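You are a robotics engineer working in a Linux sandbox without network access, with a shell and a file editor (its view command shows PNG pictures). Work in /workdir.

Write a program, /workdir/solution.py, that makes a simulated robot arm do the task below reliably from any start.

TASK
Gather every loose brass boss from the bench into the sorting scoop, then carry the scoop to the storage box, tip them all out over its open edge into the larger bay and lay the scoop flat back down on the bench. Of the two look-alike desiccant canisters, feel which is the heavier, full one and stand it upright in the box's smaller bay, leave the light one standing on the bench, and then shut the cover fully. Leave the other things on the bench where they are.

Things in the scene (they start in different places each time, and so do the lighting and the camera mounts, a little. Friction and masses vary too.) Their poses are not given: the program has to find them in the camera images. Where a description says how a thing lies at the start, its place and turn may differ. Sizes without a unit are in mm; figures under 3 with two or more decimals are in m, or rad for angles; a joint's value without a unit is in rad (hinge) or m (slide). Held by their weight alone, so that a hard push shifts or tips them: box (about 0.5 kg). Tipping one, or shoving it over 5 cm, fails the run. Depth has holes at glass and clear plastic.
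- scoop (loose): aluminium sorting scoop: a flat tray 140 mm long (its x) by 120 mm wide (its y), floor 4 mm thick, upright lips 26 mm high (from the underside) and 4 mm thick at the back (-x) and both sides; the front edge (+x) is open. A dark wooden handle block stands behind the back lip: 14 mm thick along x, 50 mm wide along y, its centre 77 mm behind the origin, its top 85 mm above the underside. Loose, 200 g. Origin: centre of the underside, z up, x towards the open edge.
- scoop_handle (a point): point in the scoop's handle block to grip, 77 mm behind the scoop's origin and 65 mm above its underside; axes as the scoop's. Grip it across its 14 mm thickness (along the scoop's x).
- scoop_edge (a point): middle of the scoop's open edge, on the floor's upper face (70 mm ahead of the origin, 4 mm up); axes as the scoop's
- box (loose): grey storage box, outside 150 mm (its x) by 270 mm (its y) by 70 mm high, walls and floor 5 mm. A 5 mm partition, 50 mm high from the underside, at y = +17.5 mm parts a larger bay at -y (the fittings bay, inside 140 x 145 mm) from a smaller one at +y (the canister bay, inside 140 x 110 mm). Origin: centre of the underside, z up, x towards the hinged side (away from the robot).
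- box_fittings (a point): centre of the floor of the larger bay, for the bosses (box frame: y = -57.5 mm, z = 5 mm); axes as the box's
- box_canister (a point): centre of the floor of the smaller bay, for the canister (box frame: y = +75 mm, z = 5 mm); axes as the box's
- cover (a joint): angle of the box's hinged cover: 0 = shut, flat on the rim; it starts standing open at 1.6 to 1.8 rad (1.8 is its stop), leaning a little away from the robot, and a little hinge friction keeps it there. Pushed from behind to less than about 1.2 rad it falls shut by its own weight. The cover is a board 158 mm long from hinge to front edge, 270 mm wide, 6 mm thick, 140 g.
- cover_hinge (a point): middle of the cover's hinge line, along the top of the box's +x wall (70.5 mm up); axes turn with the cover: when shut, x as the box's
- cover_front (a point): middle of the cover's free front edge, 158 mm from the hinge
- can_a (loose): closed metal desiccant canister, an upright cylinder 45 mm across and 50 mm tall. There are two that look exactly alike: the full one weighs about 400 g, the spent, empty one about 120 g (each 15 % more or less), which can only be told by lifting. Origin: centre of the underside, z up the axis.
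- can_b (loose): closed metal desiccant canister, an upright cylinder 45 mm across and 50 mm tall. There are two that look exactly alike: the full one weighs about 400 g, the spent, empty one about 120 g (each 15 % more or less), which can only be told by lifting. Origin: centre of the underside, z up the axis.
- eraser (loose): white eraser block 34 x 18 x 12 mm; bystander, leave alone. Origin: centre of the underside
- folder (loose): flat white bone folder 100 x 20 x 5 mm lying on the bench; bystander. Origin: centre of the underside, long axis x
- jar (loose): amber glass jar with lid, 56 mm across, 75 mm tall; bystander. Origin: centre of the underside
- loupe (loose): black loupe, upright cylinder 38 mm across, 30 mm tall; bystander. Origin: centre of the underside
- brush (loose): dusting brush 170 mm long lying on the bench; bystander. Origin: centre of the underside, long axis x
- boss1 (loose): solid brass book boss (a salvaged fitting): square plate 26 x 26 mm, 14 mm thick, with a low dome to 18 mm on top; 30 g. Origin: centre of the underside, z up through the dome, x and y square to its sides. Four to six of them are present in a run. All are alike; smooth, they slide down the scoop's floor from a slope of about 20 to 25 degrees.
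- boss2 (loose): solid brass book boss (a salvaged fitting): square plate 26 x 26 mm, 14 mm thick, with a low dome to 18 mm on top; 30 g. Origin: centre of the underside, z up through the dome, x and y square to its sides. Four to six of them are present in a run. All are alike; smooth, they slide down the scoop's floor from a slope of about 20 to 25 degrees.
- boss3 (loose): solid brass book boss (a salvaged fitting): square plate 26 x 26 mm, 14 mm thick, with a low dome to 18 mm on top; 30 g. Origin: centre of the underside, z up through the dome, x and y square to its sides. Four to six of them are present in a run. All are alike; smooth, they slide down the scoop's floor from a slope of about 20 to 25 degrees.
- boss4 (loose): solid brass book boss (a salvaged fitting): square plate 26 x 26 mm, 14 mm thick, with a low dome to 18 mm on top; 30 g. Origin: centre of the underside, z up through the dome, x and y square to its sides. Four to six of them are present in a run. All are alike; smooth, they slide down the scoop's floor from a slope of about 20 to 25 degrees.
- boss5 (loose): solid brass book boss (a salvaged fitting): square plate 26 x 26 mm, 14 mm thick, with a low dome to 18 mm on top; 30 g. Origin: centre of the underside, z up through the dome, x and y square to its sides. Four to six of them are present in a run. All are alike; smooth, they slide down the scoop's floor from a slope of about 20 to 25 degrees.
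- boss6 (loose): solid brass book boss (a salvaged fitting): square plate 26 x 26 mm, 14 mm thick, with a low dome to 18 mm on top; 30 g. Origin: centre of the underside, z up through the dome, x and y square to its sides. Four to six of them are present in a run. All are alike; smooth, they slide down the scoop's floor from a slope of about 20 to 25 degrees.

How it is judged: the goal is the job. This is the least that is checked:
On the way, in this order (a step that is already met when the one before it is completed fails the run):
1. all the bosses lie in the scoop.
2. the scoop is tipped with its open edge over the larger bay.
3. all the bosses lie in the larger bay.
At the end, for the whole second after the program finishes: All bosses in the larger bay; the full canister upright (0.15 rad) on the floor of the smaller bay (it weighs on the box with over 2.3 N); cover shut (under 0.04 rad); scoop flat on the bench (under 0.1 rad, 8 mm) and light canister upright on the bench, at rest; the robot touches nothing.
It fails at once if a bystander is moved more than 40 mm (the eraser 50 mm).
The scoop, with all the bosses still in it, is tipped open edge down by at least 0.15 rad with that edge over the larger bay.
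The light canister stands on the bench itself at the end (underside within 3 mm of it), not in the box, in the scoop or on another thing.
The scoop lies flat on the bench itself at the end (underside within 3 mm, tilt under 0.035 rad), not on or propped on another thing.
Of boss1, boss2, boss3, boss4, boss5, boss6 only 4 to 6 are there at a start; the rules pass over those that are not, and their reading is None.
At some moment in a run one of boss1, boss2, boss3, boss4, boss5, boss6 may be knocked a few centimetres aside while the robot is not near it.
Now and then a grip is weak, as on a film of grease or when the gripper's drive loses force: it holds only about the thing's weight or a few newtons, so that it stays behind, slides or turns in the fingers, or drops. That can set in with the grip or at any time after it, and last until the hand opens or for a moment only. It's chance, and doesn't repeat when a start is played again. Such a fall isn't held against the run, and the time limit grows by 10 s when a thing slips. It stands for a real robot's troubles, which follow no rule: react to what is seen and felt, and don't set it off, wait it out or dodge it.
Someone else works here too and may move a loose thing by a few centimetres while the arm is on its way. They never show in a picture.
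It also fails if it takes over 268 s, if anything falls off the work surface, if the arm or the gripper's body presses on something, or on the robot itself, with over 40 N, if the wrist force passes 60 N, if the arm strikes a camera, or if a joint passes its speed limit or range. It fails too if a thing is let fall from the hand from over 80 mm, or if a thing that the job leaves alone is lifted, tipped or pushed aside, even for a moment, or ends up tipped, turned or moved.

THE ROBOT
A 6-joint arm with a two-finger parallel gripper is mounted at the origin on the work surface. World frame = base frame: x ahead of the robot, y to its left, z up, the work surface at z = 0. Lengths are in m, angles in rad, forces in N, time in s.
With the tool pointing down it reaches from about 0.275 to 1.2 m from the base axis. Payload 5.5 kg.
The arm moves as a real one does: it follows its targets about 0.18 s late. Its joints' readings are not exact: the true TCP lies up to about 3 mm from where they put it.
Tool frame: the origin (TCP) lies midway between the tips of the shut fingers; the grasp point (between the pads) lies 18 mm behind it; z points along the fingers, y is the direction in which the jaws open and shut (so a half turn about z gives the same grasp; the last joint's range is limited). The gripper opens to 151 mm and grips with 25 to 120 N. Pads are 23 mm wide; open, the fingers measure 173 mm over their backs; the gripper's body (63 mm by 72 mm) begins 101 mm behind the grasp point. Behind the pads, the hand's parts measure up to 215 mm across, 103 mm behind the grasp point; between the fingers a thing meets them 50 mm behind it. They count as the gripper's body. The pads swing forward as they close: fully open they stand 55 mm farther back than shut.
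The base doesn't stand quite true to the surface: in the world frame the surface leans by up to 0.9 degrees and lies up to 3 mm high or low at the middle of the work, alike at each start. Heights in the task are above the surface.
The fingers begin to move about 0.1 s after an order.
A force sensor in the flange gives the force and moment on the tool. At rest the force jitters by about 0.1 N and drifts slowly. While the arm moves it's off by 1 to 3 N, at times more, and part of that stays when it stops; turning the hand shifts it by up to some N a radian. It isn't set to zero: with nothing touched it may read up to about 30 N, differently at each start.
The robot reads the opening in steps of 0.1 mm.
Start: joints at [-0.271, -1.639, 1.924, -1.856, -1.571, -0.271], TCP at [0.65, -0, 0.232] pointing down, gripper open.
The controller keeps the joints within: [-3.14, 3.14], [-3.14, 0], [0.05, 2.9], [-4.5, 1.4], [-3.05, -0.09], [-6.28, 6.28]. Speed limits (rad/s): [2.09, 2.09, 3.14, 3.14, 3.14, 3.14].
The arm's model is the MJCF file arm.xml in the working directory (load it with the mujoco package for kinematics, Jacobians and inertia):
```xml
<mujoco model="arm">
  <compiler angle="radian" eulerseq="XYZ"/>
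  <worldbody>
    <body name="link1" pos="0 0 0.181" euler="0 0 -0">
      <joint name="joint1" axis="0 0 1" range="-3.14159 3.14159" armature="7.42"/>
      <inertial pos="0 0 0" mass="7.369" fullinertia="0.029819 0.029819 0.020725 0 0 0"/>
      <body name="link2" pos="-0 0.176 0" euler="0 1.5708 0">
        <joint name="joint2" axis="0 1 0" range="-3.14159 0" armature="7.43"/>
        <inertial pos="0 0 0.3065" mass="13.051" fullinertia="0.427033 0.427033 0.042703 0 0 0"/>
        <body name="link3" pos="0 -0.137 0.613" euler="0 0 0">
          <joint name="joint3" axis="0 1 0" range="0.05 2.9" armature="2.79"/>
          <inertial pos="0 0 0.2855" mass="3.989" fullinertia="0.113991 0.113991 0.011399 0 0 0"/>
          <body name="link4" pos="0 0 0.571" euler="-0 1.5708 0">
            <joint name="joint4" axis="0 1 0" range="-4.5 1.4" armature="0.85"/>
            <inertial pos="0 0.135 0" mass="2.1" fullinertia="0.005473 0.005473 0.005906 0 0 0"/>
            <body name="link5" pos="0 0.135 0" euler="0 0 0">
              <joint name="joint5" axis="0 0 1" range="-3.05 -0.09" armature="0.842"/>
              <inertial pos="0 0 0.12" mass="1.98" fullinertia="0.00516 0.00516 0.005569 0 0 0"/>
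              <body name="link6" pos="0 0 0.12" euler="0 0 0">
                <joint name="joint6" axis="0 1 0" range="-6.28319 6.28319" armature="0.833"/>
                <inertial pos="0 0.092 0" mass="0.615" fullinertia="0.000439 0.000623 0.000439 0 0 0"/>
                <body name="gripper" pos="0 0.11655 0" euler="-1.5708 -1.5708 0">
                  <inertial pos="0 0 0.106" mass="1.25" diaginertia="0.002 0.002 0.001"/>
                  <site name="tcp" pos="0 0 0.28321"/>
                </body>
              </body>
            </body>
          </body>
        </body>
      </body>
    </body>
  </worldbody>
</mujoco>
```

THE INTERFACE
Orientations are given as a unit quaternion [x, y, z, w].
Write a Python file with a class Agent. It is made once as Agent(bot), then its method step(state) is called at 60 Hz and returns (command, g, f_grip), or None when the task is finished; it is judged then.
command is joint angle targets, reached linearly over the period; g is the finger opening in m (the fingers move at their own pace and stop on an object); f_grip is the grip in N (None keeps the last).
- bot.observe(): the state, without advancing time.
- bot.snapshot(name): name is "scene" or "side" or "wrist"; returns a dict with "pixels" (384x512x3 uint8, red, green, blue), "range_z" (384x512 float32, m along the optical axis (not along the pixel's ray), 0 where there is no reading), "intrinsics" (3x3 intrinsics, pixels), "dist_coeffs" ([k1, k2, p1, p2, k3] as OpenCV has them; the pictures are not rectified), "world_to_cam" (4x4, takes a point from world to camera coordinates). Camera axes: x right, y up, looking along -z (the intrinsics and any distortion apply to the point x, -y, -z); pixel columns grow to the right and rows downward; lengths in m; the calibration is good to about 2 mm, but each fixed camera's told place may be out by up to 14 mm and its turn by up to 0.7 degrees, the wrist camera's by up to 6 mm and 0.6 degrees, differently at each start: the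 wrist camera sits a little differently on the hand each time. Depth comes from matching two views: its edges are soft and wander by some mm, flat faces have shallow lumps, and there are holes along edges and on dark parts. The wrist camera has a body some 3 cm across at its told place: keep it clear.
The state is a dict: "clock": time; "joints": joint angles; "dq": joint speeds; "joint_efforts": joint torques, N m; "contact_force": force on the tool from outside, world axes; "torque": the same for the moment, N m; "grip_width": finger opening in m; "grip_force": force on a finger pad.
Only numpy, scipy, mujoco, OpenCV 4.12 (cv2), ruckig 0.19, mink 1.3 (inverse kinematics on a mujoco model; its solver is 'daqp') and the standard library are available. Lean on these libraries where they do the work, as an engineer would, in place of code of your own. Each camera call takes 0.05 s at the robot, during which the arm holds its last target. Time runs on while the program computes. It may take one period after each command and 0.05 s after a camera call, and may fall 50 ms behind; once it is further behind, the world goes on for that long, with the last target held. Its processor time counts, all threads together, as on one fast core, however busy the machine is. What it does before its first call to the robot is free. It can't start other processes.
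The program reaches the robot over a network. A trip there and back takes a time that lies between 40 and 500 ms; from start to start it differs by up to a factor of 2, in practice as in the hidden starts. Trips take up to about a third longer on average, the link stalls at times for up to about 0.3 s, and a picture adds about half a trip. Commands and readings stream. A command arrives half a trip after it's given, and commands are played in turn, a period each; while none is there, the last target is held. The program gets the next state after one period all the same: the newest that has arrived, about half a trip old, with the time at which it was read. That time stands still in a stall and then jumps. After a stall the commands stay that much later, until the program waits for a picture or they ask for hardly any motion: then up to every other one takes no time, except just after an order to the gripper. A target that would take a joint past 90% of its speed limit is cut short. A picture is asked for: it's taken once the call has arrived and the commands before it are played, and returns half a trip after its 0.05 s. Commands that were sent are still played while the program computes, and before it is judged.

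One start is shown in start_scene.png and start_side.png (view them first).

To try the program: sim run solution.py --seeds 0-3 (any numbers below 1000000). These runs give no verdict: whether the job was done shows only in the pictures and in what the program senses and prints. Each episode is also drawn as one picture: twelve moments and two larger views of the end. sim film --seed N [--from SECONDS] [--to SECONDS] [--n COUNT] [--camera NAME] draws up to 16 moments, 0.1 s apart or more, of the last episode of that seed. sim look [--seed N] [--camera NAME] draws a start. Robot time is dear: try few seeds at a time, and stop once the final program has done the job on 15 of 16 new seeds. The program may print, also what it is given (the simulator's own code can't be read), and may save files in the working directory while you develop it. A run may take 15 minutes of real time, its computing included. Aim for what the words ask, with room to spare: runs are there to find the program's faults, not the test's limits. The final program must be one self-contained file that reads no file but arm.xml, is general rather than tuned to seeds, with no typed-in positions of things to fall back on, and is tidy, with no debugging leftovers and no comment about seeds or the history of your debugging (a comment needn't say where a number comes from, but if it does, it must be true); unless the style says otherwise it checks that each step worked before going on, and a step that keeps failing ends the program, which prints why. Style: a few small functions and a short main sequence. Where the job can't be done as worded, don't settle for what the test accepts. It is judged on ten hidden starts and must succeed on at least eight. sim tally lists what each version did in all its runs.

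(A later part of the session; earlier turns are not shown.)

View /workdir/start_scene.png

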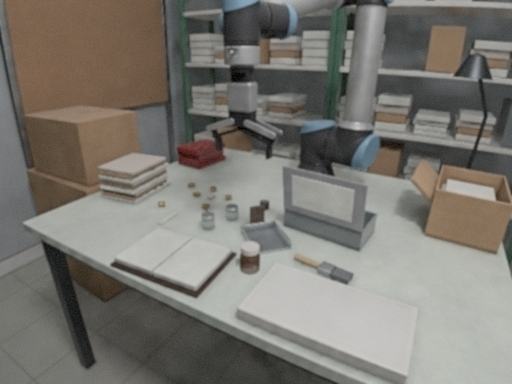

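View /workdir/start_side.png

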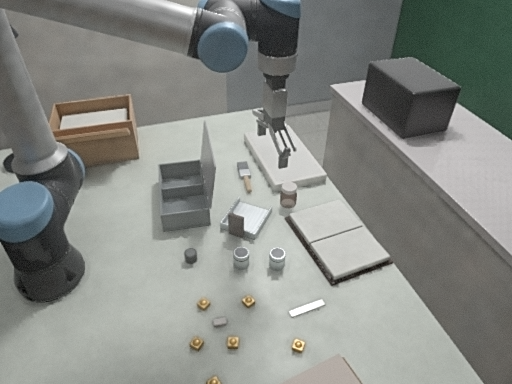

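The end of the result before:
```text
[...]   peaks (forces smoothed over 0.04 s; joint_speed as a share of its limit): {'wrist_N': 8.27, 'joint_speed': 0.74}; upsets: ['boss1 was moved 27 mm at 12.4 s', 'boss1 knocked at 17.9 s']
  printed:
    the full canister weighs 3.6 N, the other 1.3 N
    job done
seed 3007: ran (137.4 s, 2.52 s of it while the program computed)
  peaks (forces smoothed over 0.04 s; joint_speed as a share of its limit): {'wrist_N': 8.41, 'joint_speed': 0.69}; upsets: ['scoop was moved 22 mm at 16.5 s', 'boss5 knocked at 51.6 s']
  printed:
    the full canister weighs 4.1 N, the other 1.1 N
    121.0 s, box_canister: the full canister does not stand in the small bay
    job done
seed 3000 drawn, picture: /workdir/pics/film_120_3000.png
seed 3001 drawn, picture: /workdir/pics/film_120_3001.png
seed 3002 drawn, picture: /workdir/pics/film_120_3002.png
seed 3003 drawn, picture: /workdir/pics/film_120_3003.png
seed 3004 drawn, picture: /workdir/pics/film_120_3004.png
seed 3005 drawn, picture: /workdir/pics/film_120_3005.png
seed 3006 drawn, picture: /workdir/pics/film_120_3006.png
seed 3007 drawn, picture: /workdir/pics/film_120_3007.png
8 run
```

```bash
cd /workdir && sim run solution.py --seeds 3008-3015 2>&1 | tail -80
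```

```bash
cd /workdir && sim film --seed 3007 --from 100 --to 137 --n 16 --camera wrist
```

```text
seed 3008: ran (146.77 s, 2.1 s of it while the program computed)
  peaks (forces smoothed over 0.04 s; joint_speed as a share of its limit): {'wrist_N': 9.47, 'joint_speed': 0.71}; upsets: ['boss1 was moved 26 mm at 16.0 s']
  printed:
    the full canister weighs 3.2 N, the other 1.1 N
    job done
seed 3009: ran (146.89 s, 2.23 s of it while the program computed)
  peaks (forces smoothed over 0.04 s; joint_speed as a share of its limit): {'wrist_N': 10.98, 'joint_speed': 0.74}; upsets: ['boss1 was moved 21 mm at 15.7 s', 'boss1 knocked at 60.8 s']
  printed:
    the full canister weighs 3.8 N, the other 1.3 N
    job done
seed 3010: ran (147.67 s, 1.97 s of it while the program computed)
  peaks (forces smoothed over 0.04 s; joint_speed as a share of its limit): {'wrist_N': 8.84, 'joint_speed': 0.68}; upsets: ['boss1 was moved 18 mm at 10.3 s', 'boss5 knocked at 20.3 s']
  printed:
    the full canister weighs 4.0 N, the other 0.9 N
    job done
seed 3011: ran (157.69 s, 2.4 s of it while the program computed)
  peaks (forces smoothed over 0.04 s; joint_speed as a share of its limit): {'wrist_N': 8.08, 'joint_speed': 0.8}; upsets: ['boss1 was moved 27 mm at 10.1 s']
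  printed:
    60.0 s, box_bosses: a boss slipped from the fingers
    the full canister weighs 3.2 N, the other 1.4 N
    job done
seed 3012: ran (151.99 s, 2.21 s of it while the program computed)
  peaks (forces smoothed over 0.04 s; joint_speed as a share of its limit): {'wrist_N': 9.55, 'joint_speed': 0.68}; upsets: ['boss3 knocked at 20.3 s']
  printed:
    the full canister weighs 3.7 N, the other 0.9 N
    job done
seed 3013: ran (155.98 s, 2.22 s of it while the program computed)
  peaks (forces smoothed over 0.04 s; joint_speed as a share of its limit): {'wrist_N': 10.03, 'joint_speed': 0.69}; upsets: ['boss6 knocked at 29.8 s']
  printed:
    116.4 s, box_canister: the canister slid in the fingers
    the full canister weighs 4.0 N, the other 1.0 N
    job done
seed 3014: ran (168.85 s, 2.39 s of it while the program computed)
  peaks (forces smoothed over 0.04 s; joint_speed as a share of its limit): {'wrist_N': 8.69, 'joint_speed': 0.68}; upsets: ['boss1 was moved 22 mm at 10.4 s']
  printed:
    67.5 s, box_bosses: a boss slipped from the fingers
    the full canister weighs 4.1 N, the other 1.1 N
    job done
seed 3015: ran (167.03 s, 2.2 s of it while the program computed)
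  peaks (forces smoothed over 0.04 s; joint_speed as a share of its limit): {'wrist_N': 9.9, 'joint_speed': 0.68}; upsets: ['boss1 was moved 17 mm at 10.3 s', 'boss1 knocked at 52.4 s']
  printed:
    118.5 s, box_canister: the canister slid in the fingers
    the full canister weighs 3.7 N, the other 1.2 N
    job done
seed 3008 drawn, picture: /workdir/pics/film_128_3008.png
seed 3009 drawn, picture: /workdir/pics/film_128_3009.png
seed 3010 drawn, picture: /workdir/pics/film_128_3010.png
seed 3011 drawn, picture: /workdir/pics/film_128_3011.png
seed 3012 drawn, picture: /workdir/pics/film_128_3012.png
seed 3013 drawn, picture: /workdir/pics/film_128_3013.png
seed 3014 drawn, picture: /workdir/pics/film_128_3014.png
seed 3015 drawn, picture: /workdir/pics/film_128_3015.png
8 run
```

```text
picture: /workdir/pics/part_5_3007.png
```

View /workdir/pics/part_5_3007.png

```bash
cd /workdir && python -c "
import cv2,glob,numpy as np
for name,seeds in (('a',range(3000,3008)),('b',range(3008,3016))):
    t=[]
    for s in seeds:
        im=cv2.imread(sorted(glob.glob(f'pics/film_*_{s}.png'))[-1])[675:,600:].copy()
        cv2.putText(im,str(s),(480,30),0,1,(0,0,255),2); t.append(im[60:])
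        cv2.putText(t[-1],str(s),(480,30),0,1,(0,0,255),2)
    t.append(np.zeros_like(t[0]))
    cv2.imwrite(f'end_{name}.png',np.vstack([np.hstack(t[i:i+3]) for i in (0,3,6)]))
"
```

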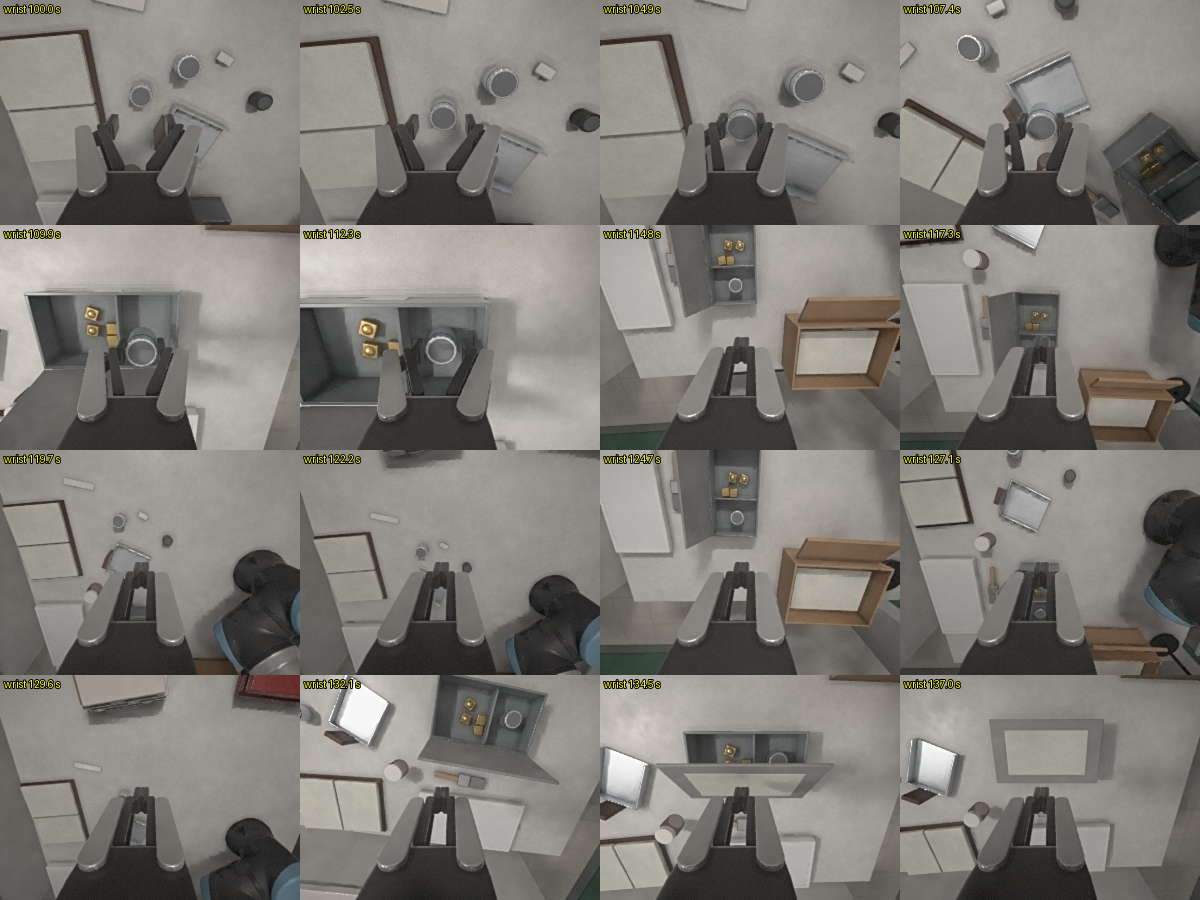

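```bash
cd /workdir && cat > bays.py <<'E'
import subprocess,cv2,numpy as np
T=dict(zip(range(3000,3016),[201.29,140.93,146.22,134.58,154.13,156.17,161.67,137.4,146.77,146.89,147.67,157.69,151.99,155.98,168.85,167.03]))
t=[]
for s,e in T.items():
    o=subprocess.run(f"sim film --seed {s} --from {e-5.3:.1f} --to {e-5.0:.1f} --n 1 --camera wrist",shell=True,capture_output=True,text=True)
    im=cv2.imread(o.stdout.split('picture:')[1].split()[0]); print(s,im.shape)
    cv2.imwrite(f'bay_{s}.png',im)
E
python bays.py
```

View /workdir/end_a.png

View /workdir/end_b.png

```text
3000 (450, 1200, 3)
3001 (450, 1200, 3)
3002 (450, 1200, 3)
3003 (450, 1200, 3)
3004 (450, 1200, 3)
3005 (450, 1200, 3)
3006 (450, 1200, 3)
3007 (450, 1200, 3)
3008 (450, 1200, 3)
3009 (450, 1200, 3)
3010 (450, 1200, 3)
3011 (450, 1200, 3)
3012 (450, 1200, 3)
3013 (450, 1200, 3)
3014 (450, 1200, 3)
3015 (450, 1200, 3)
```

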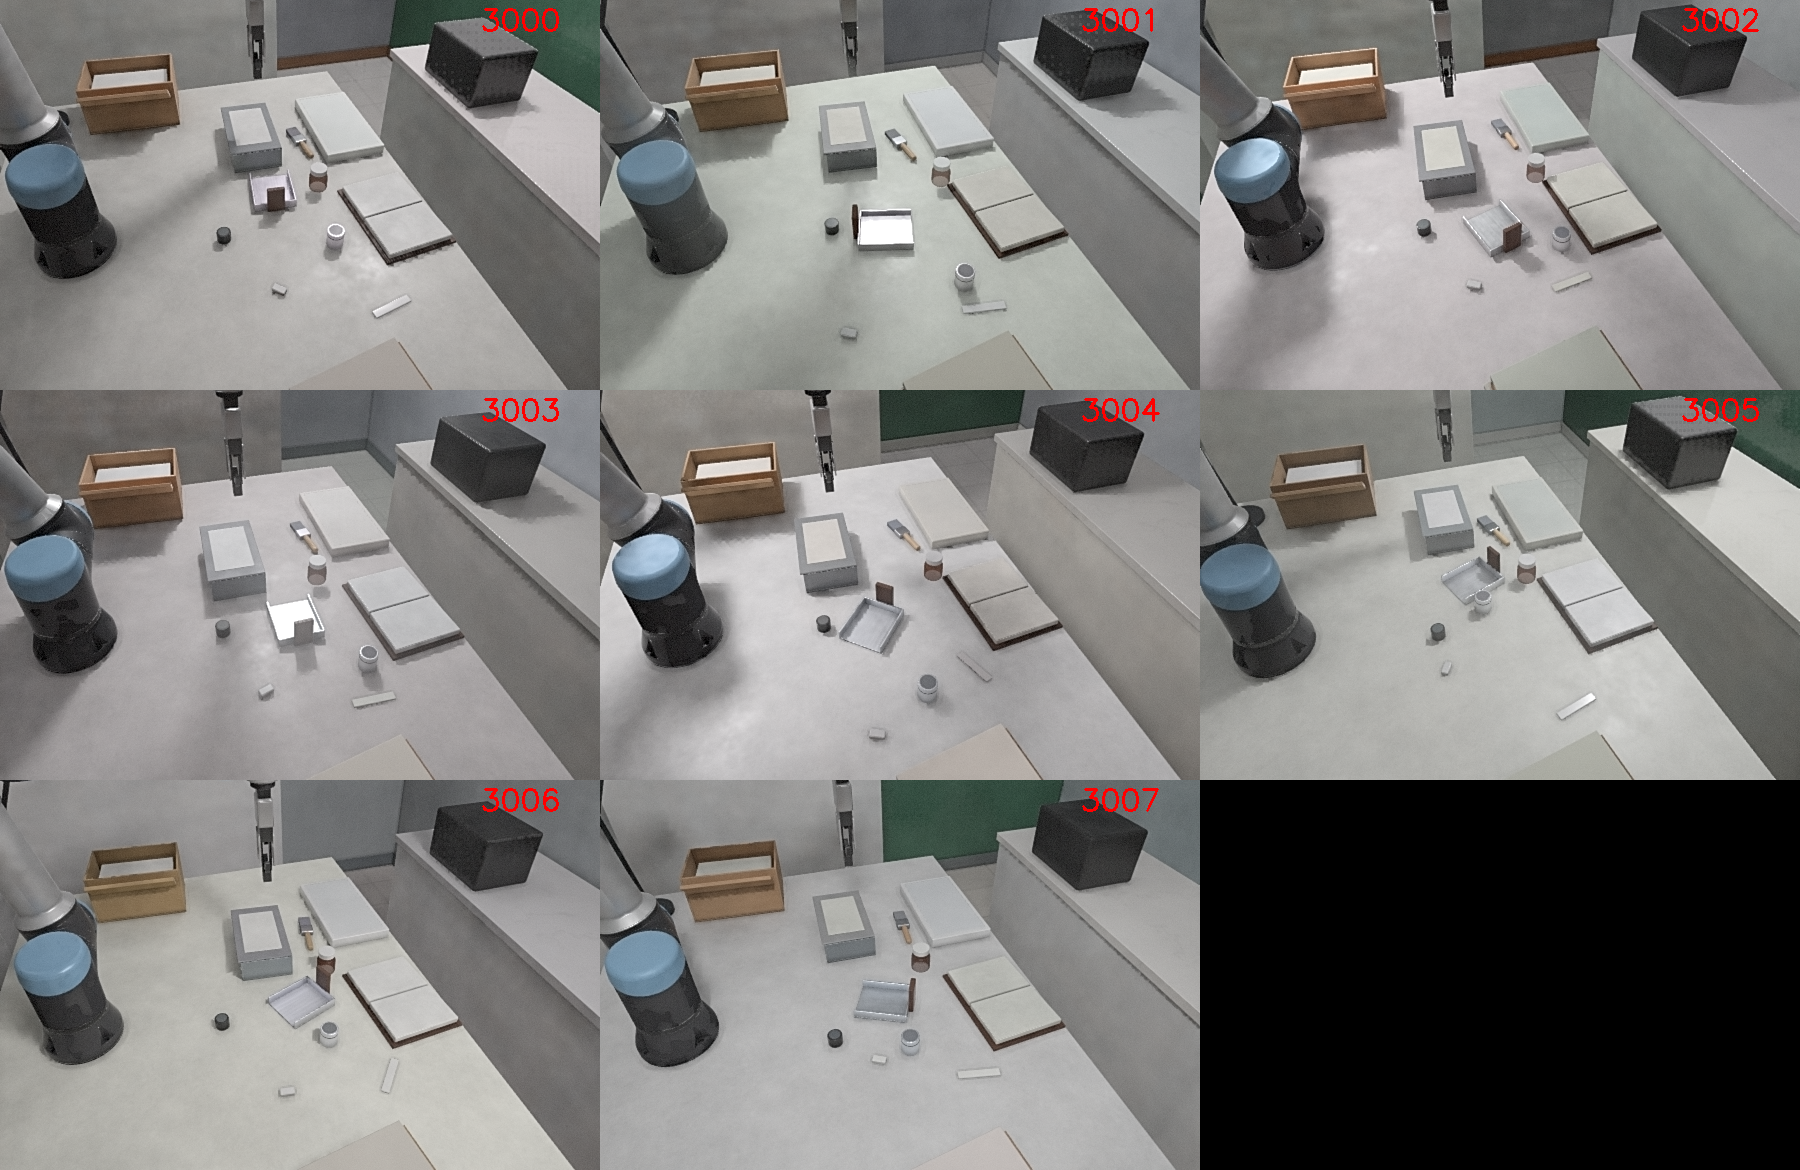

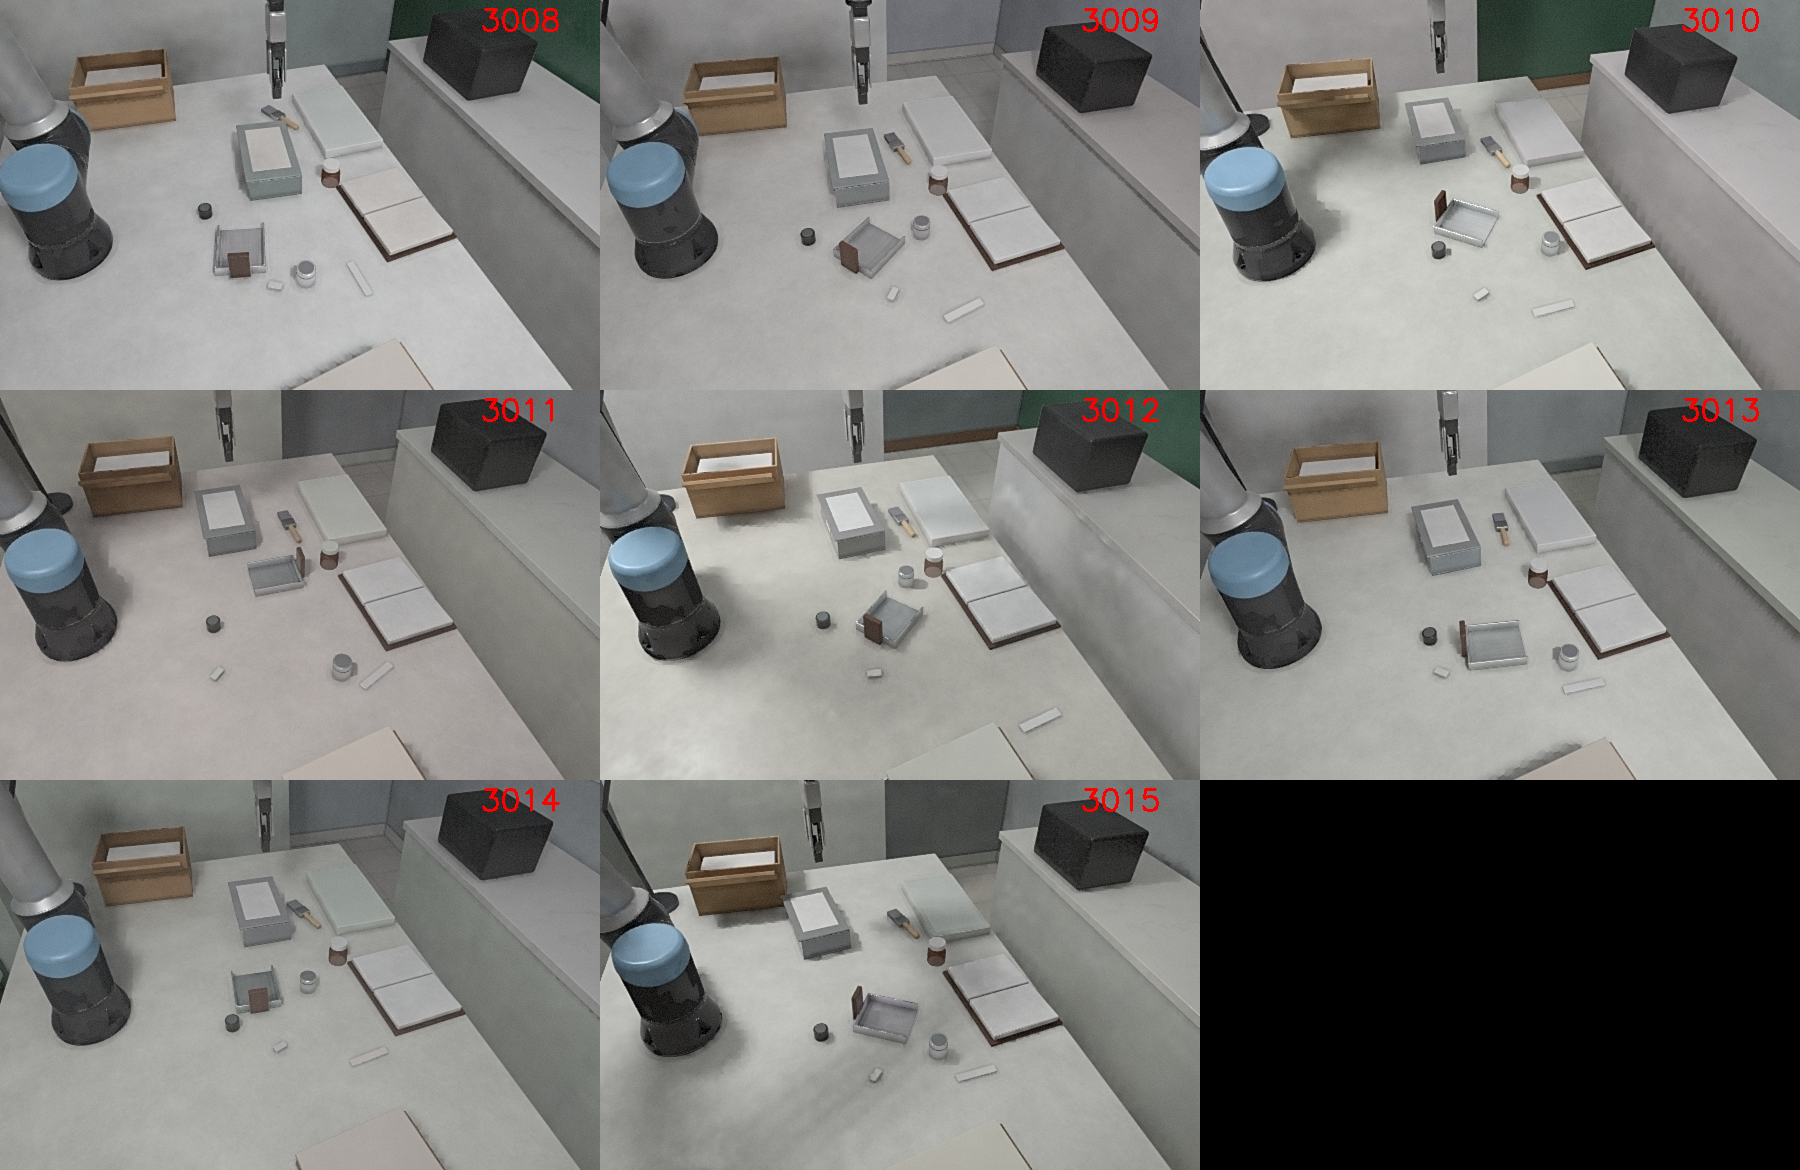

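```bash
cd /workdir && python -c "
import cv2,numpy as np
t=[]
for s in range(3000,3016):
    im=cv2.imread(f'bay_{s}.png')[:300,130:600].copy(); cv2.putText(im,str(s),(5,290),0,0.8,(0,0,255),2); t.append(im)
cv2.imwrite('bays.png',np.vstack([np.hstack(t[i:i+4]) for i in (0,4,8,12)]))
"
cat > diffs.py <<'E'
import subprocess,cv2,numpy as np
T=dict(zip(range(3000,3016),[201.29,140.93,146.22,134.58,154.13,156.17,161.67,137.4,146.77,146.89,147.67,157.69,151.99,155.98,168.85,167.03]))
t=[]
for s,e in T.items():
    o=subprocess.run(f"sim film --seed {s} --from 0 --to {e-0.1:.1f} --n 2 --camera side",shell=True,capture_output=True,text=True)
    im=cv2.imread(o.stdout.split('picture:')[1].split()[0])
    a,b=[cv2.cvtColor(x,cv2.COLOR_BGR2GRAY) for x in (im[:,:600],im[:,600:])]
    d=np.dstack([a,a,b])[130:430,130:580].copy(); cv2.putText(d,str(s),(5,290),0,0.8,(0,0,255),2); t.append(d)
cv2.imwrite('diffs.png',np.vstack([np.hstack(t[i:i+4]) for i in (0,4,8,12)]))
E
python diffs.py; sim tally | tail -15; md5sum solution.py
```

View /workdir/bays.png

View /workdir/diffs.png

```text
versions 1-5: 31 runs
version 6, dev.py: 8 runs, on seeds 0-2,6-7,10,12-13; peak wrist force 23 N, highest fall 86 mm, largest shift of a thing to be left alone 0 mm
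version 7, dev.py: 4 runs, on seeds 1,5-6,13; peak wrist force 41 N, highest fall 66 mm, largest shift of a thing to be left alone 0 mm
version 8, dev.py: 8 runs, on seeds 3,100-106; peak wrist force 12 N, highest fall 39 mm, largest shift of a thing to be left alone 0 mm
version 9, dev.py: 4 runs, on seeds 1,105,107-108; peak wrist force 11 N, highest fall 37 mm, largest shift of a thing to be left alone 0 mm
version 10, surv.py: 20 runs, on seeds 200-219; peak wrist force 4 N, highest fall 0 mm, largest shift of a thing to be left alone 0 mm
version 11, surv.py: 10 runs, on seeds 207,212,219-226; peak wrist force 4 N, highest fall 0 mm, largest shift of a thing to be left alone 0 mm
version 12, solution.py: 8 runs, on seeds 1000-1007; peak wrist force 31 N, highest fall 37 mm, largest shift of a thing to be left alone 8 mm
version 13, dev.py: 3 runs, on seeds 1001,1003-1004; peak wrist force 8 N, highest fall 40 mm, largest shift of a thing to be left alone 0 mm
version 14, solution.py: 8 runs, on seeds 2000-2007; peak wrist force 12 N, highest fall 38 mm, largest shift of a thing to be left alone 0 mm
version 15, dev.py: 4 runs, on seeds 221,226,2000,2006; peak wrist force 17 N, highest fall 38 mm, largest shift of a thing to be left alone 0 mm
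version 16, dev.py: 4 runs, on seeds 13,222,2000,2004; peak wrist force 11 N, highest fall 35 mm, largest shift of a thing to be left alone 0 mm
version 17, solution.py as it stands: 16 runs, on seeds 3000-3015; peak wrist force 12 N, highest fall 38 mm, largest shift of a thing to be left alone 39 mm
34559e5ec01e464e9730b74e9d833133  solution.py
```

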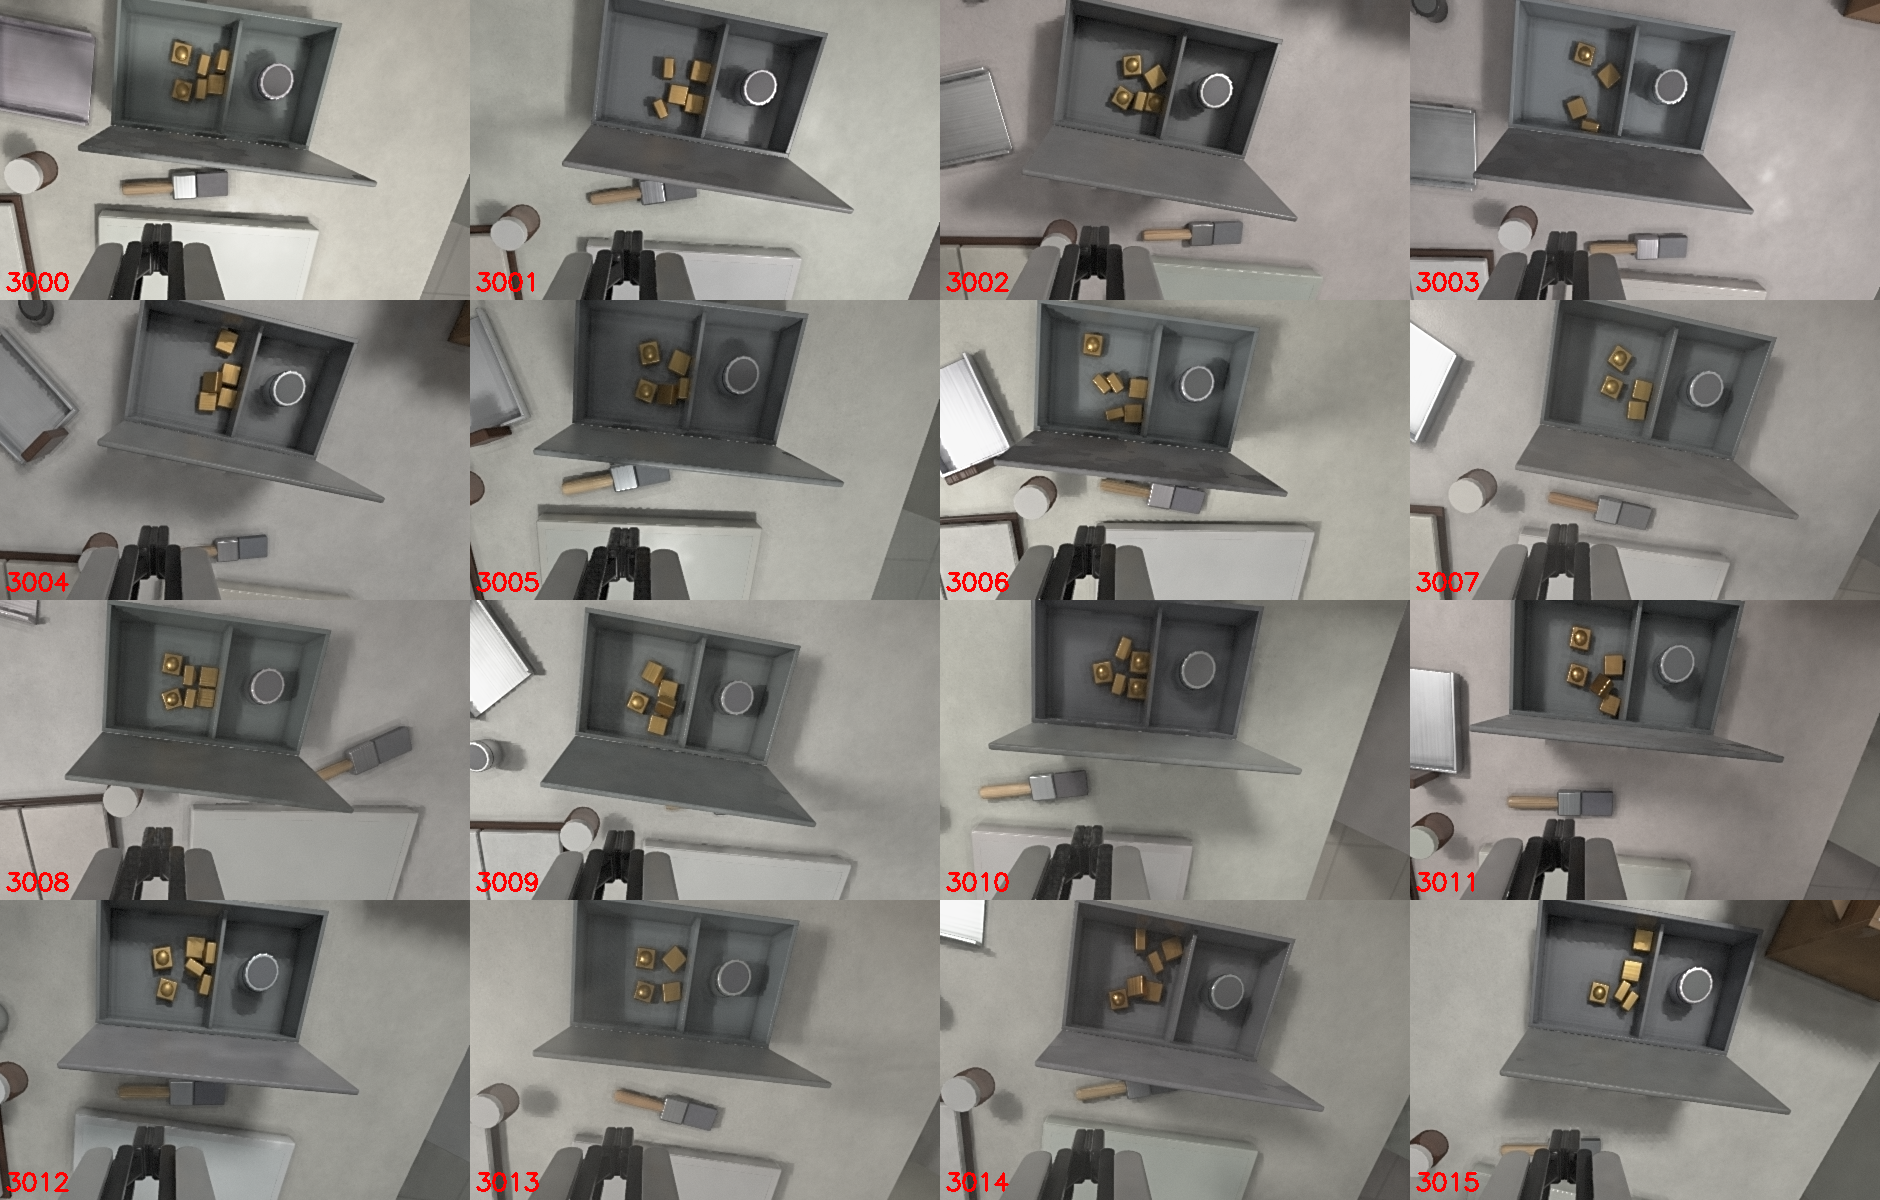

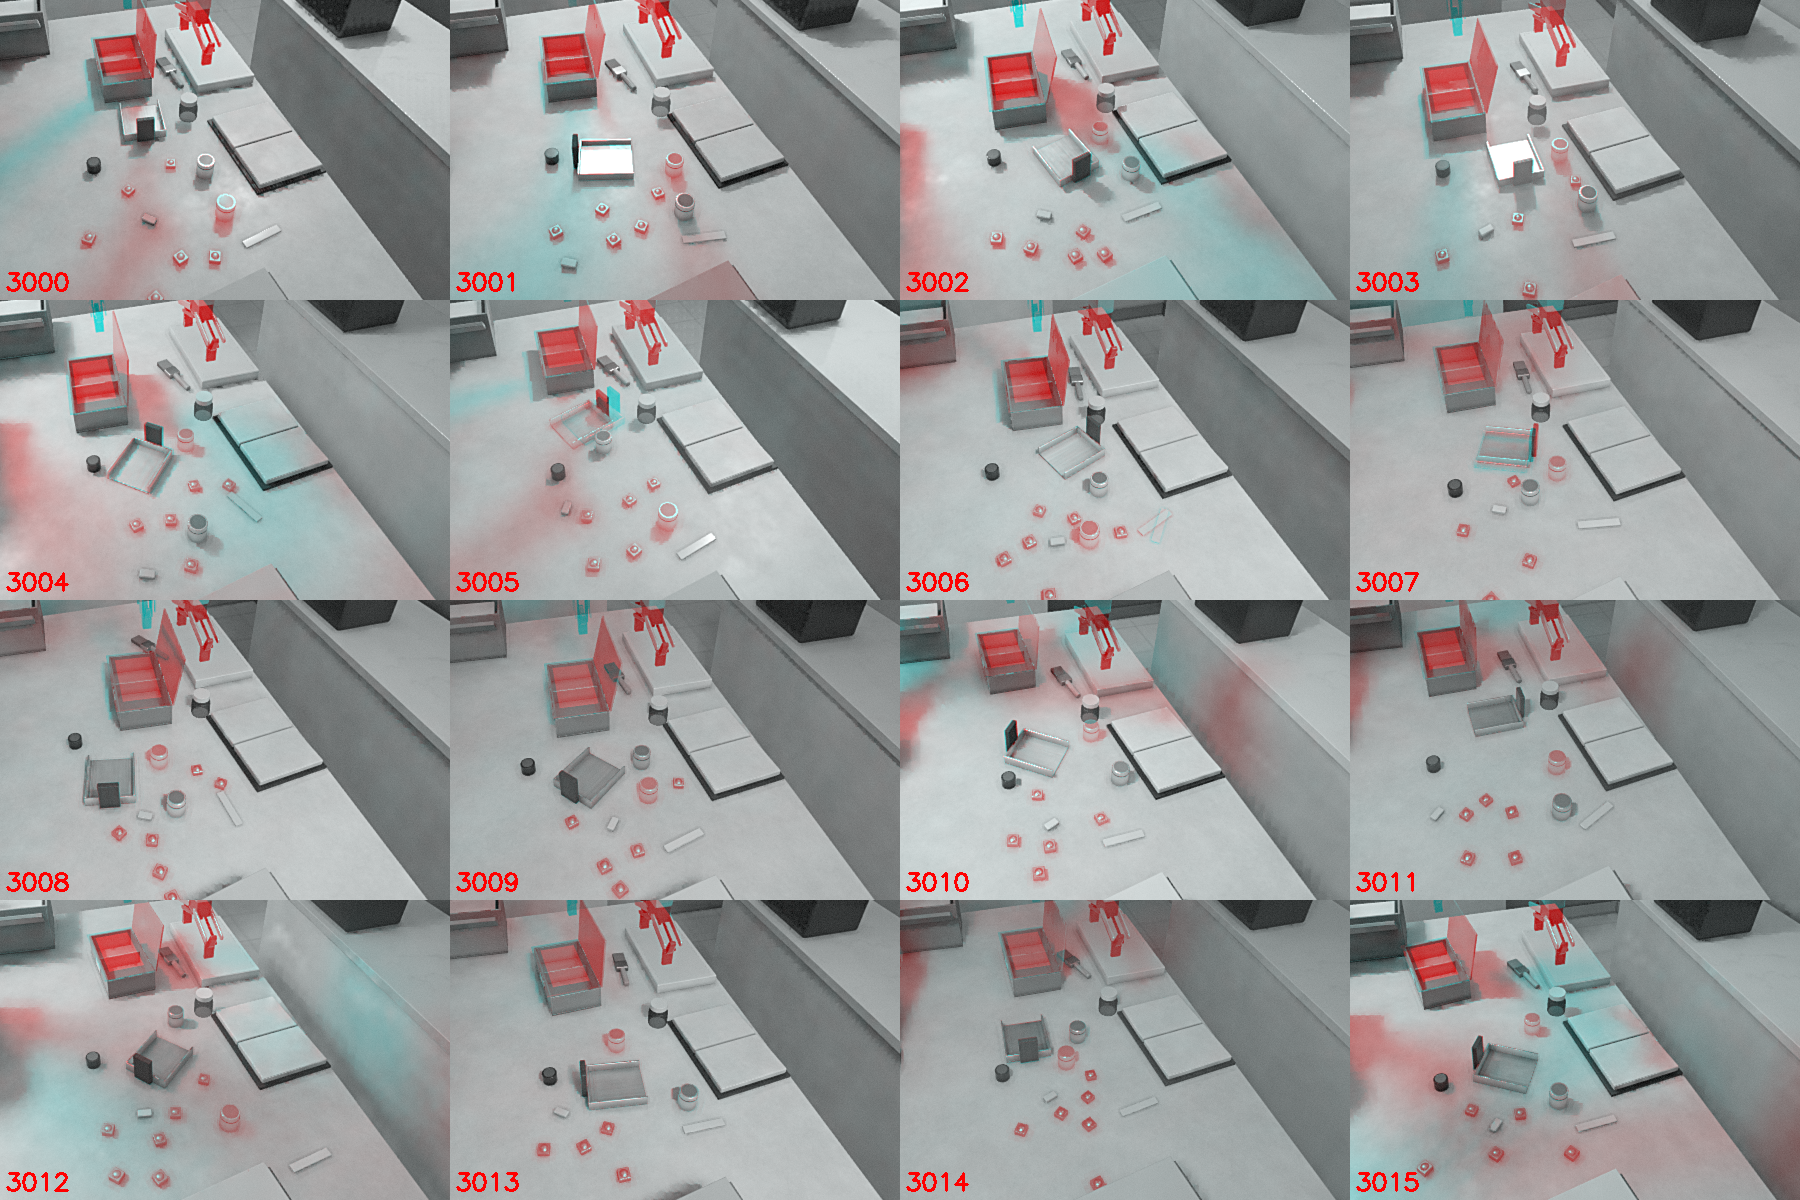

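```bash
cd /workdir && sim film --seed 3006 --from 8 --to 68 --n 16 --camera side; sim film --seed 3006 --from 17.6 --to 18.5 --n 4 --camera side
```

```text
picture: /workdir/pics/part_38_3006.png
picture: /workdir/pics/part_39_3006.png
```

View /workdir/pics/part_38_3006.png

View /workdir/pics/part_39_3006.png

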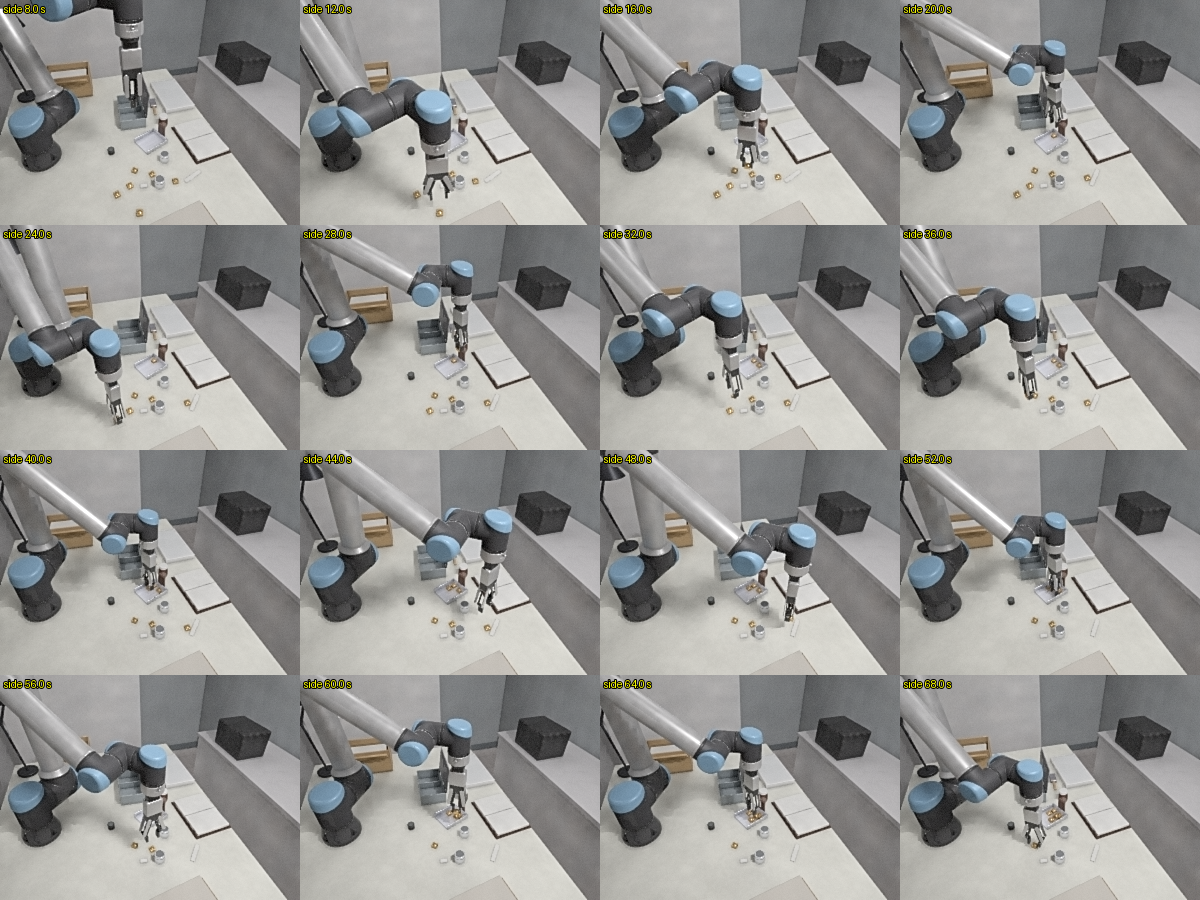

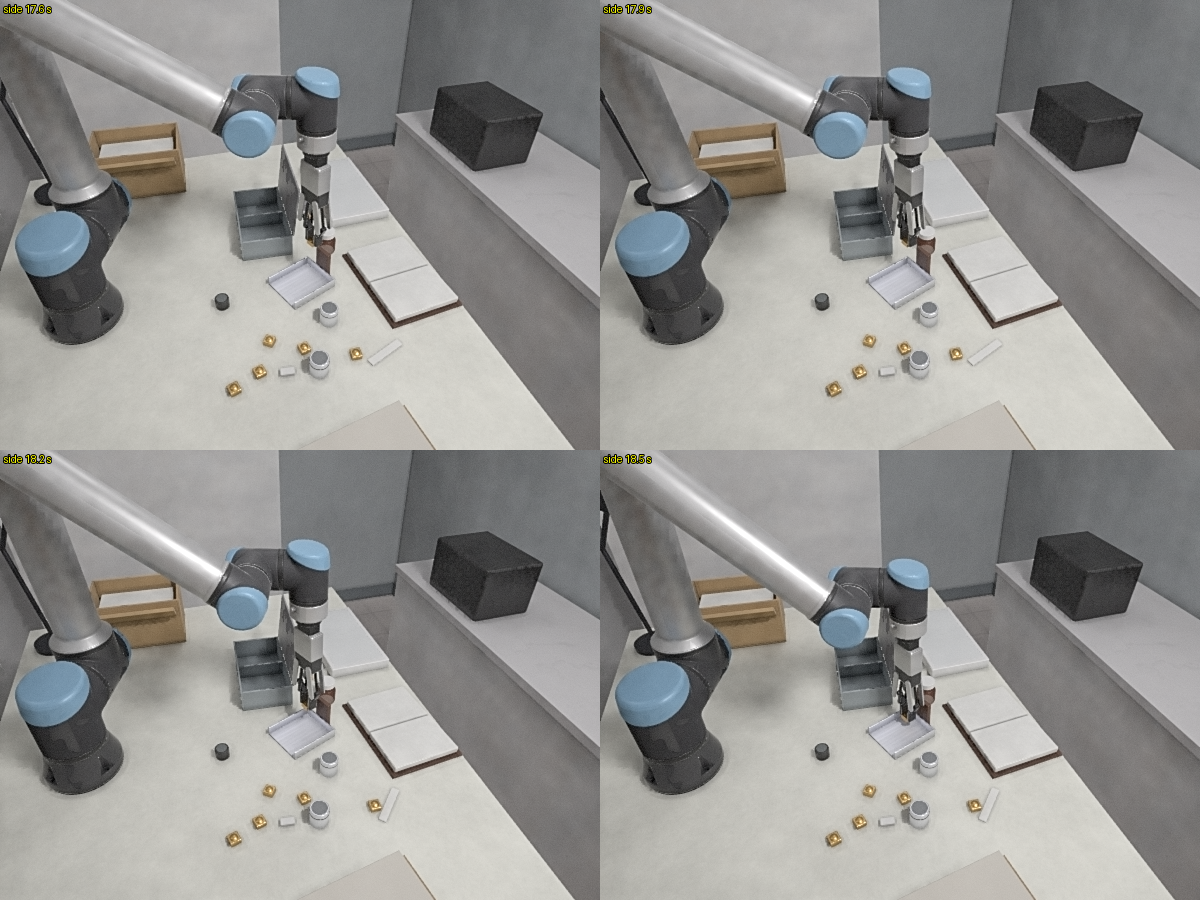

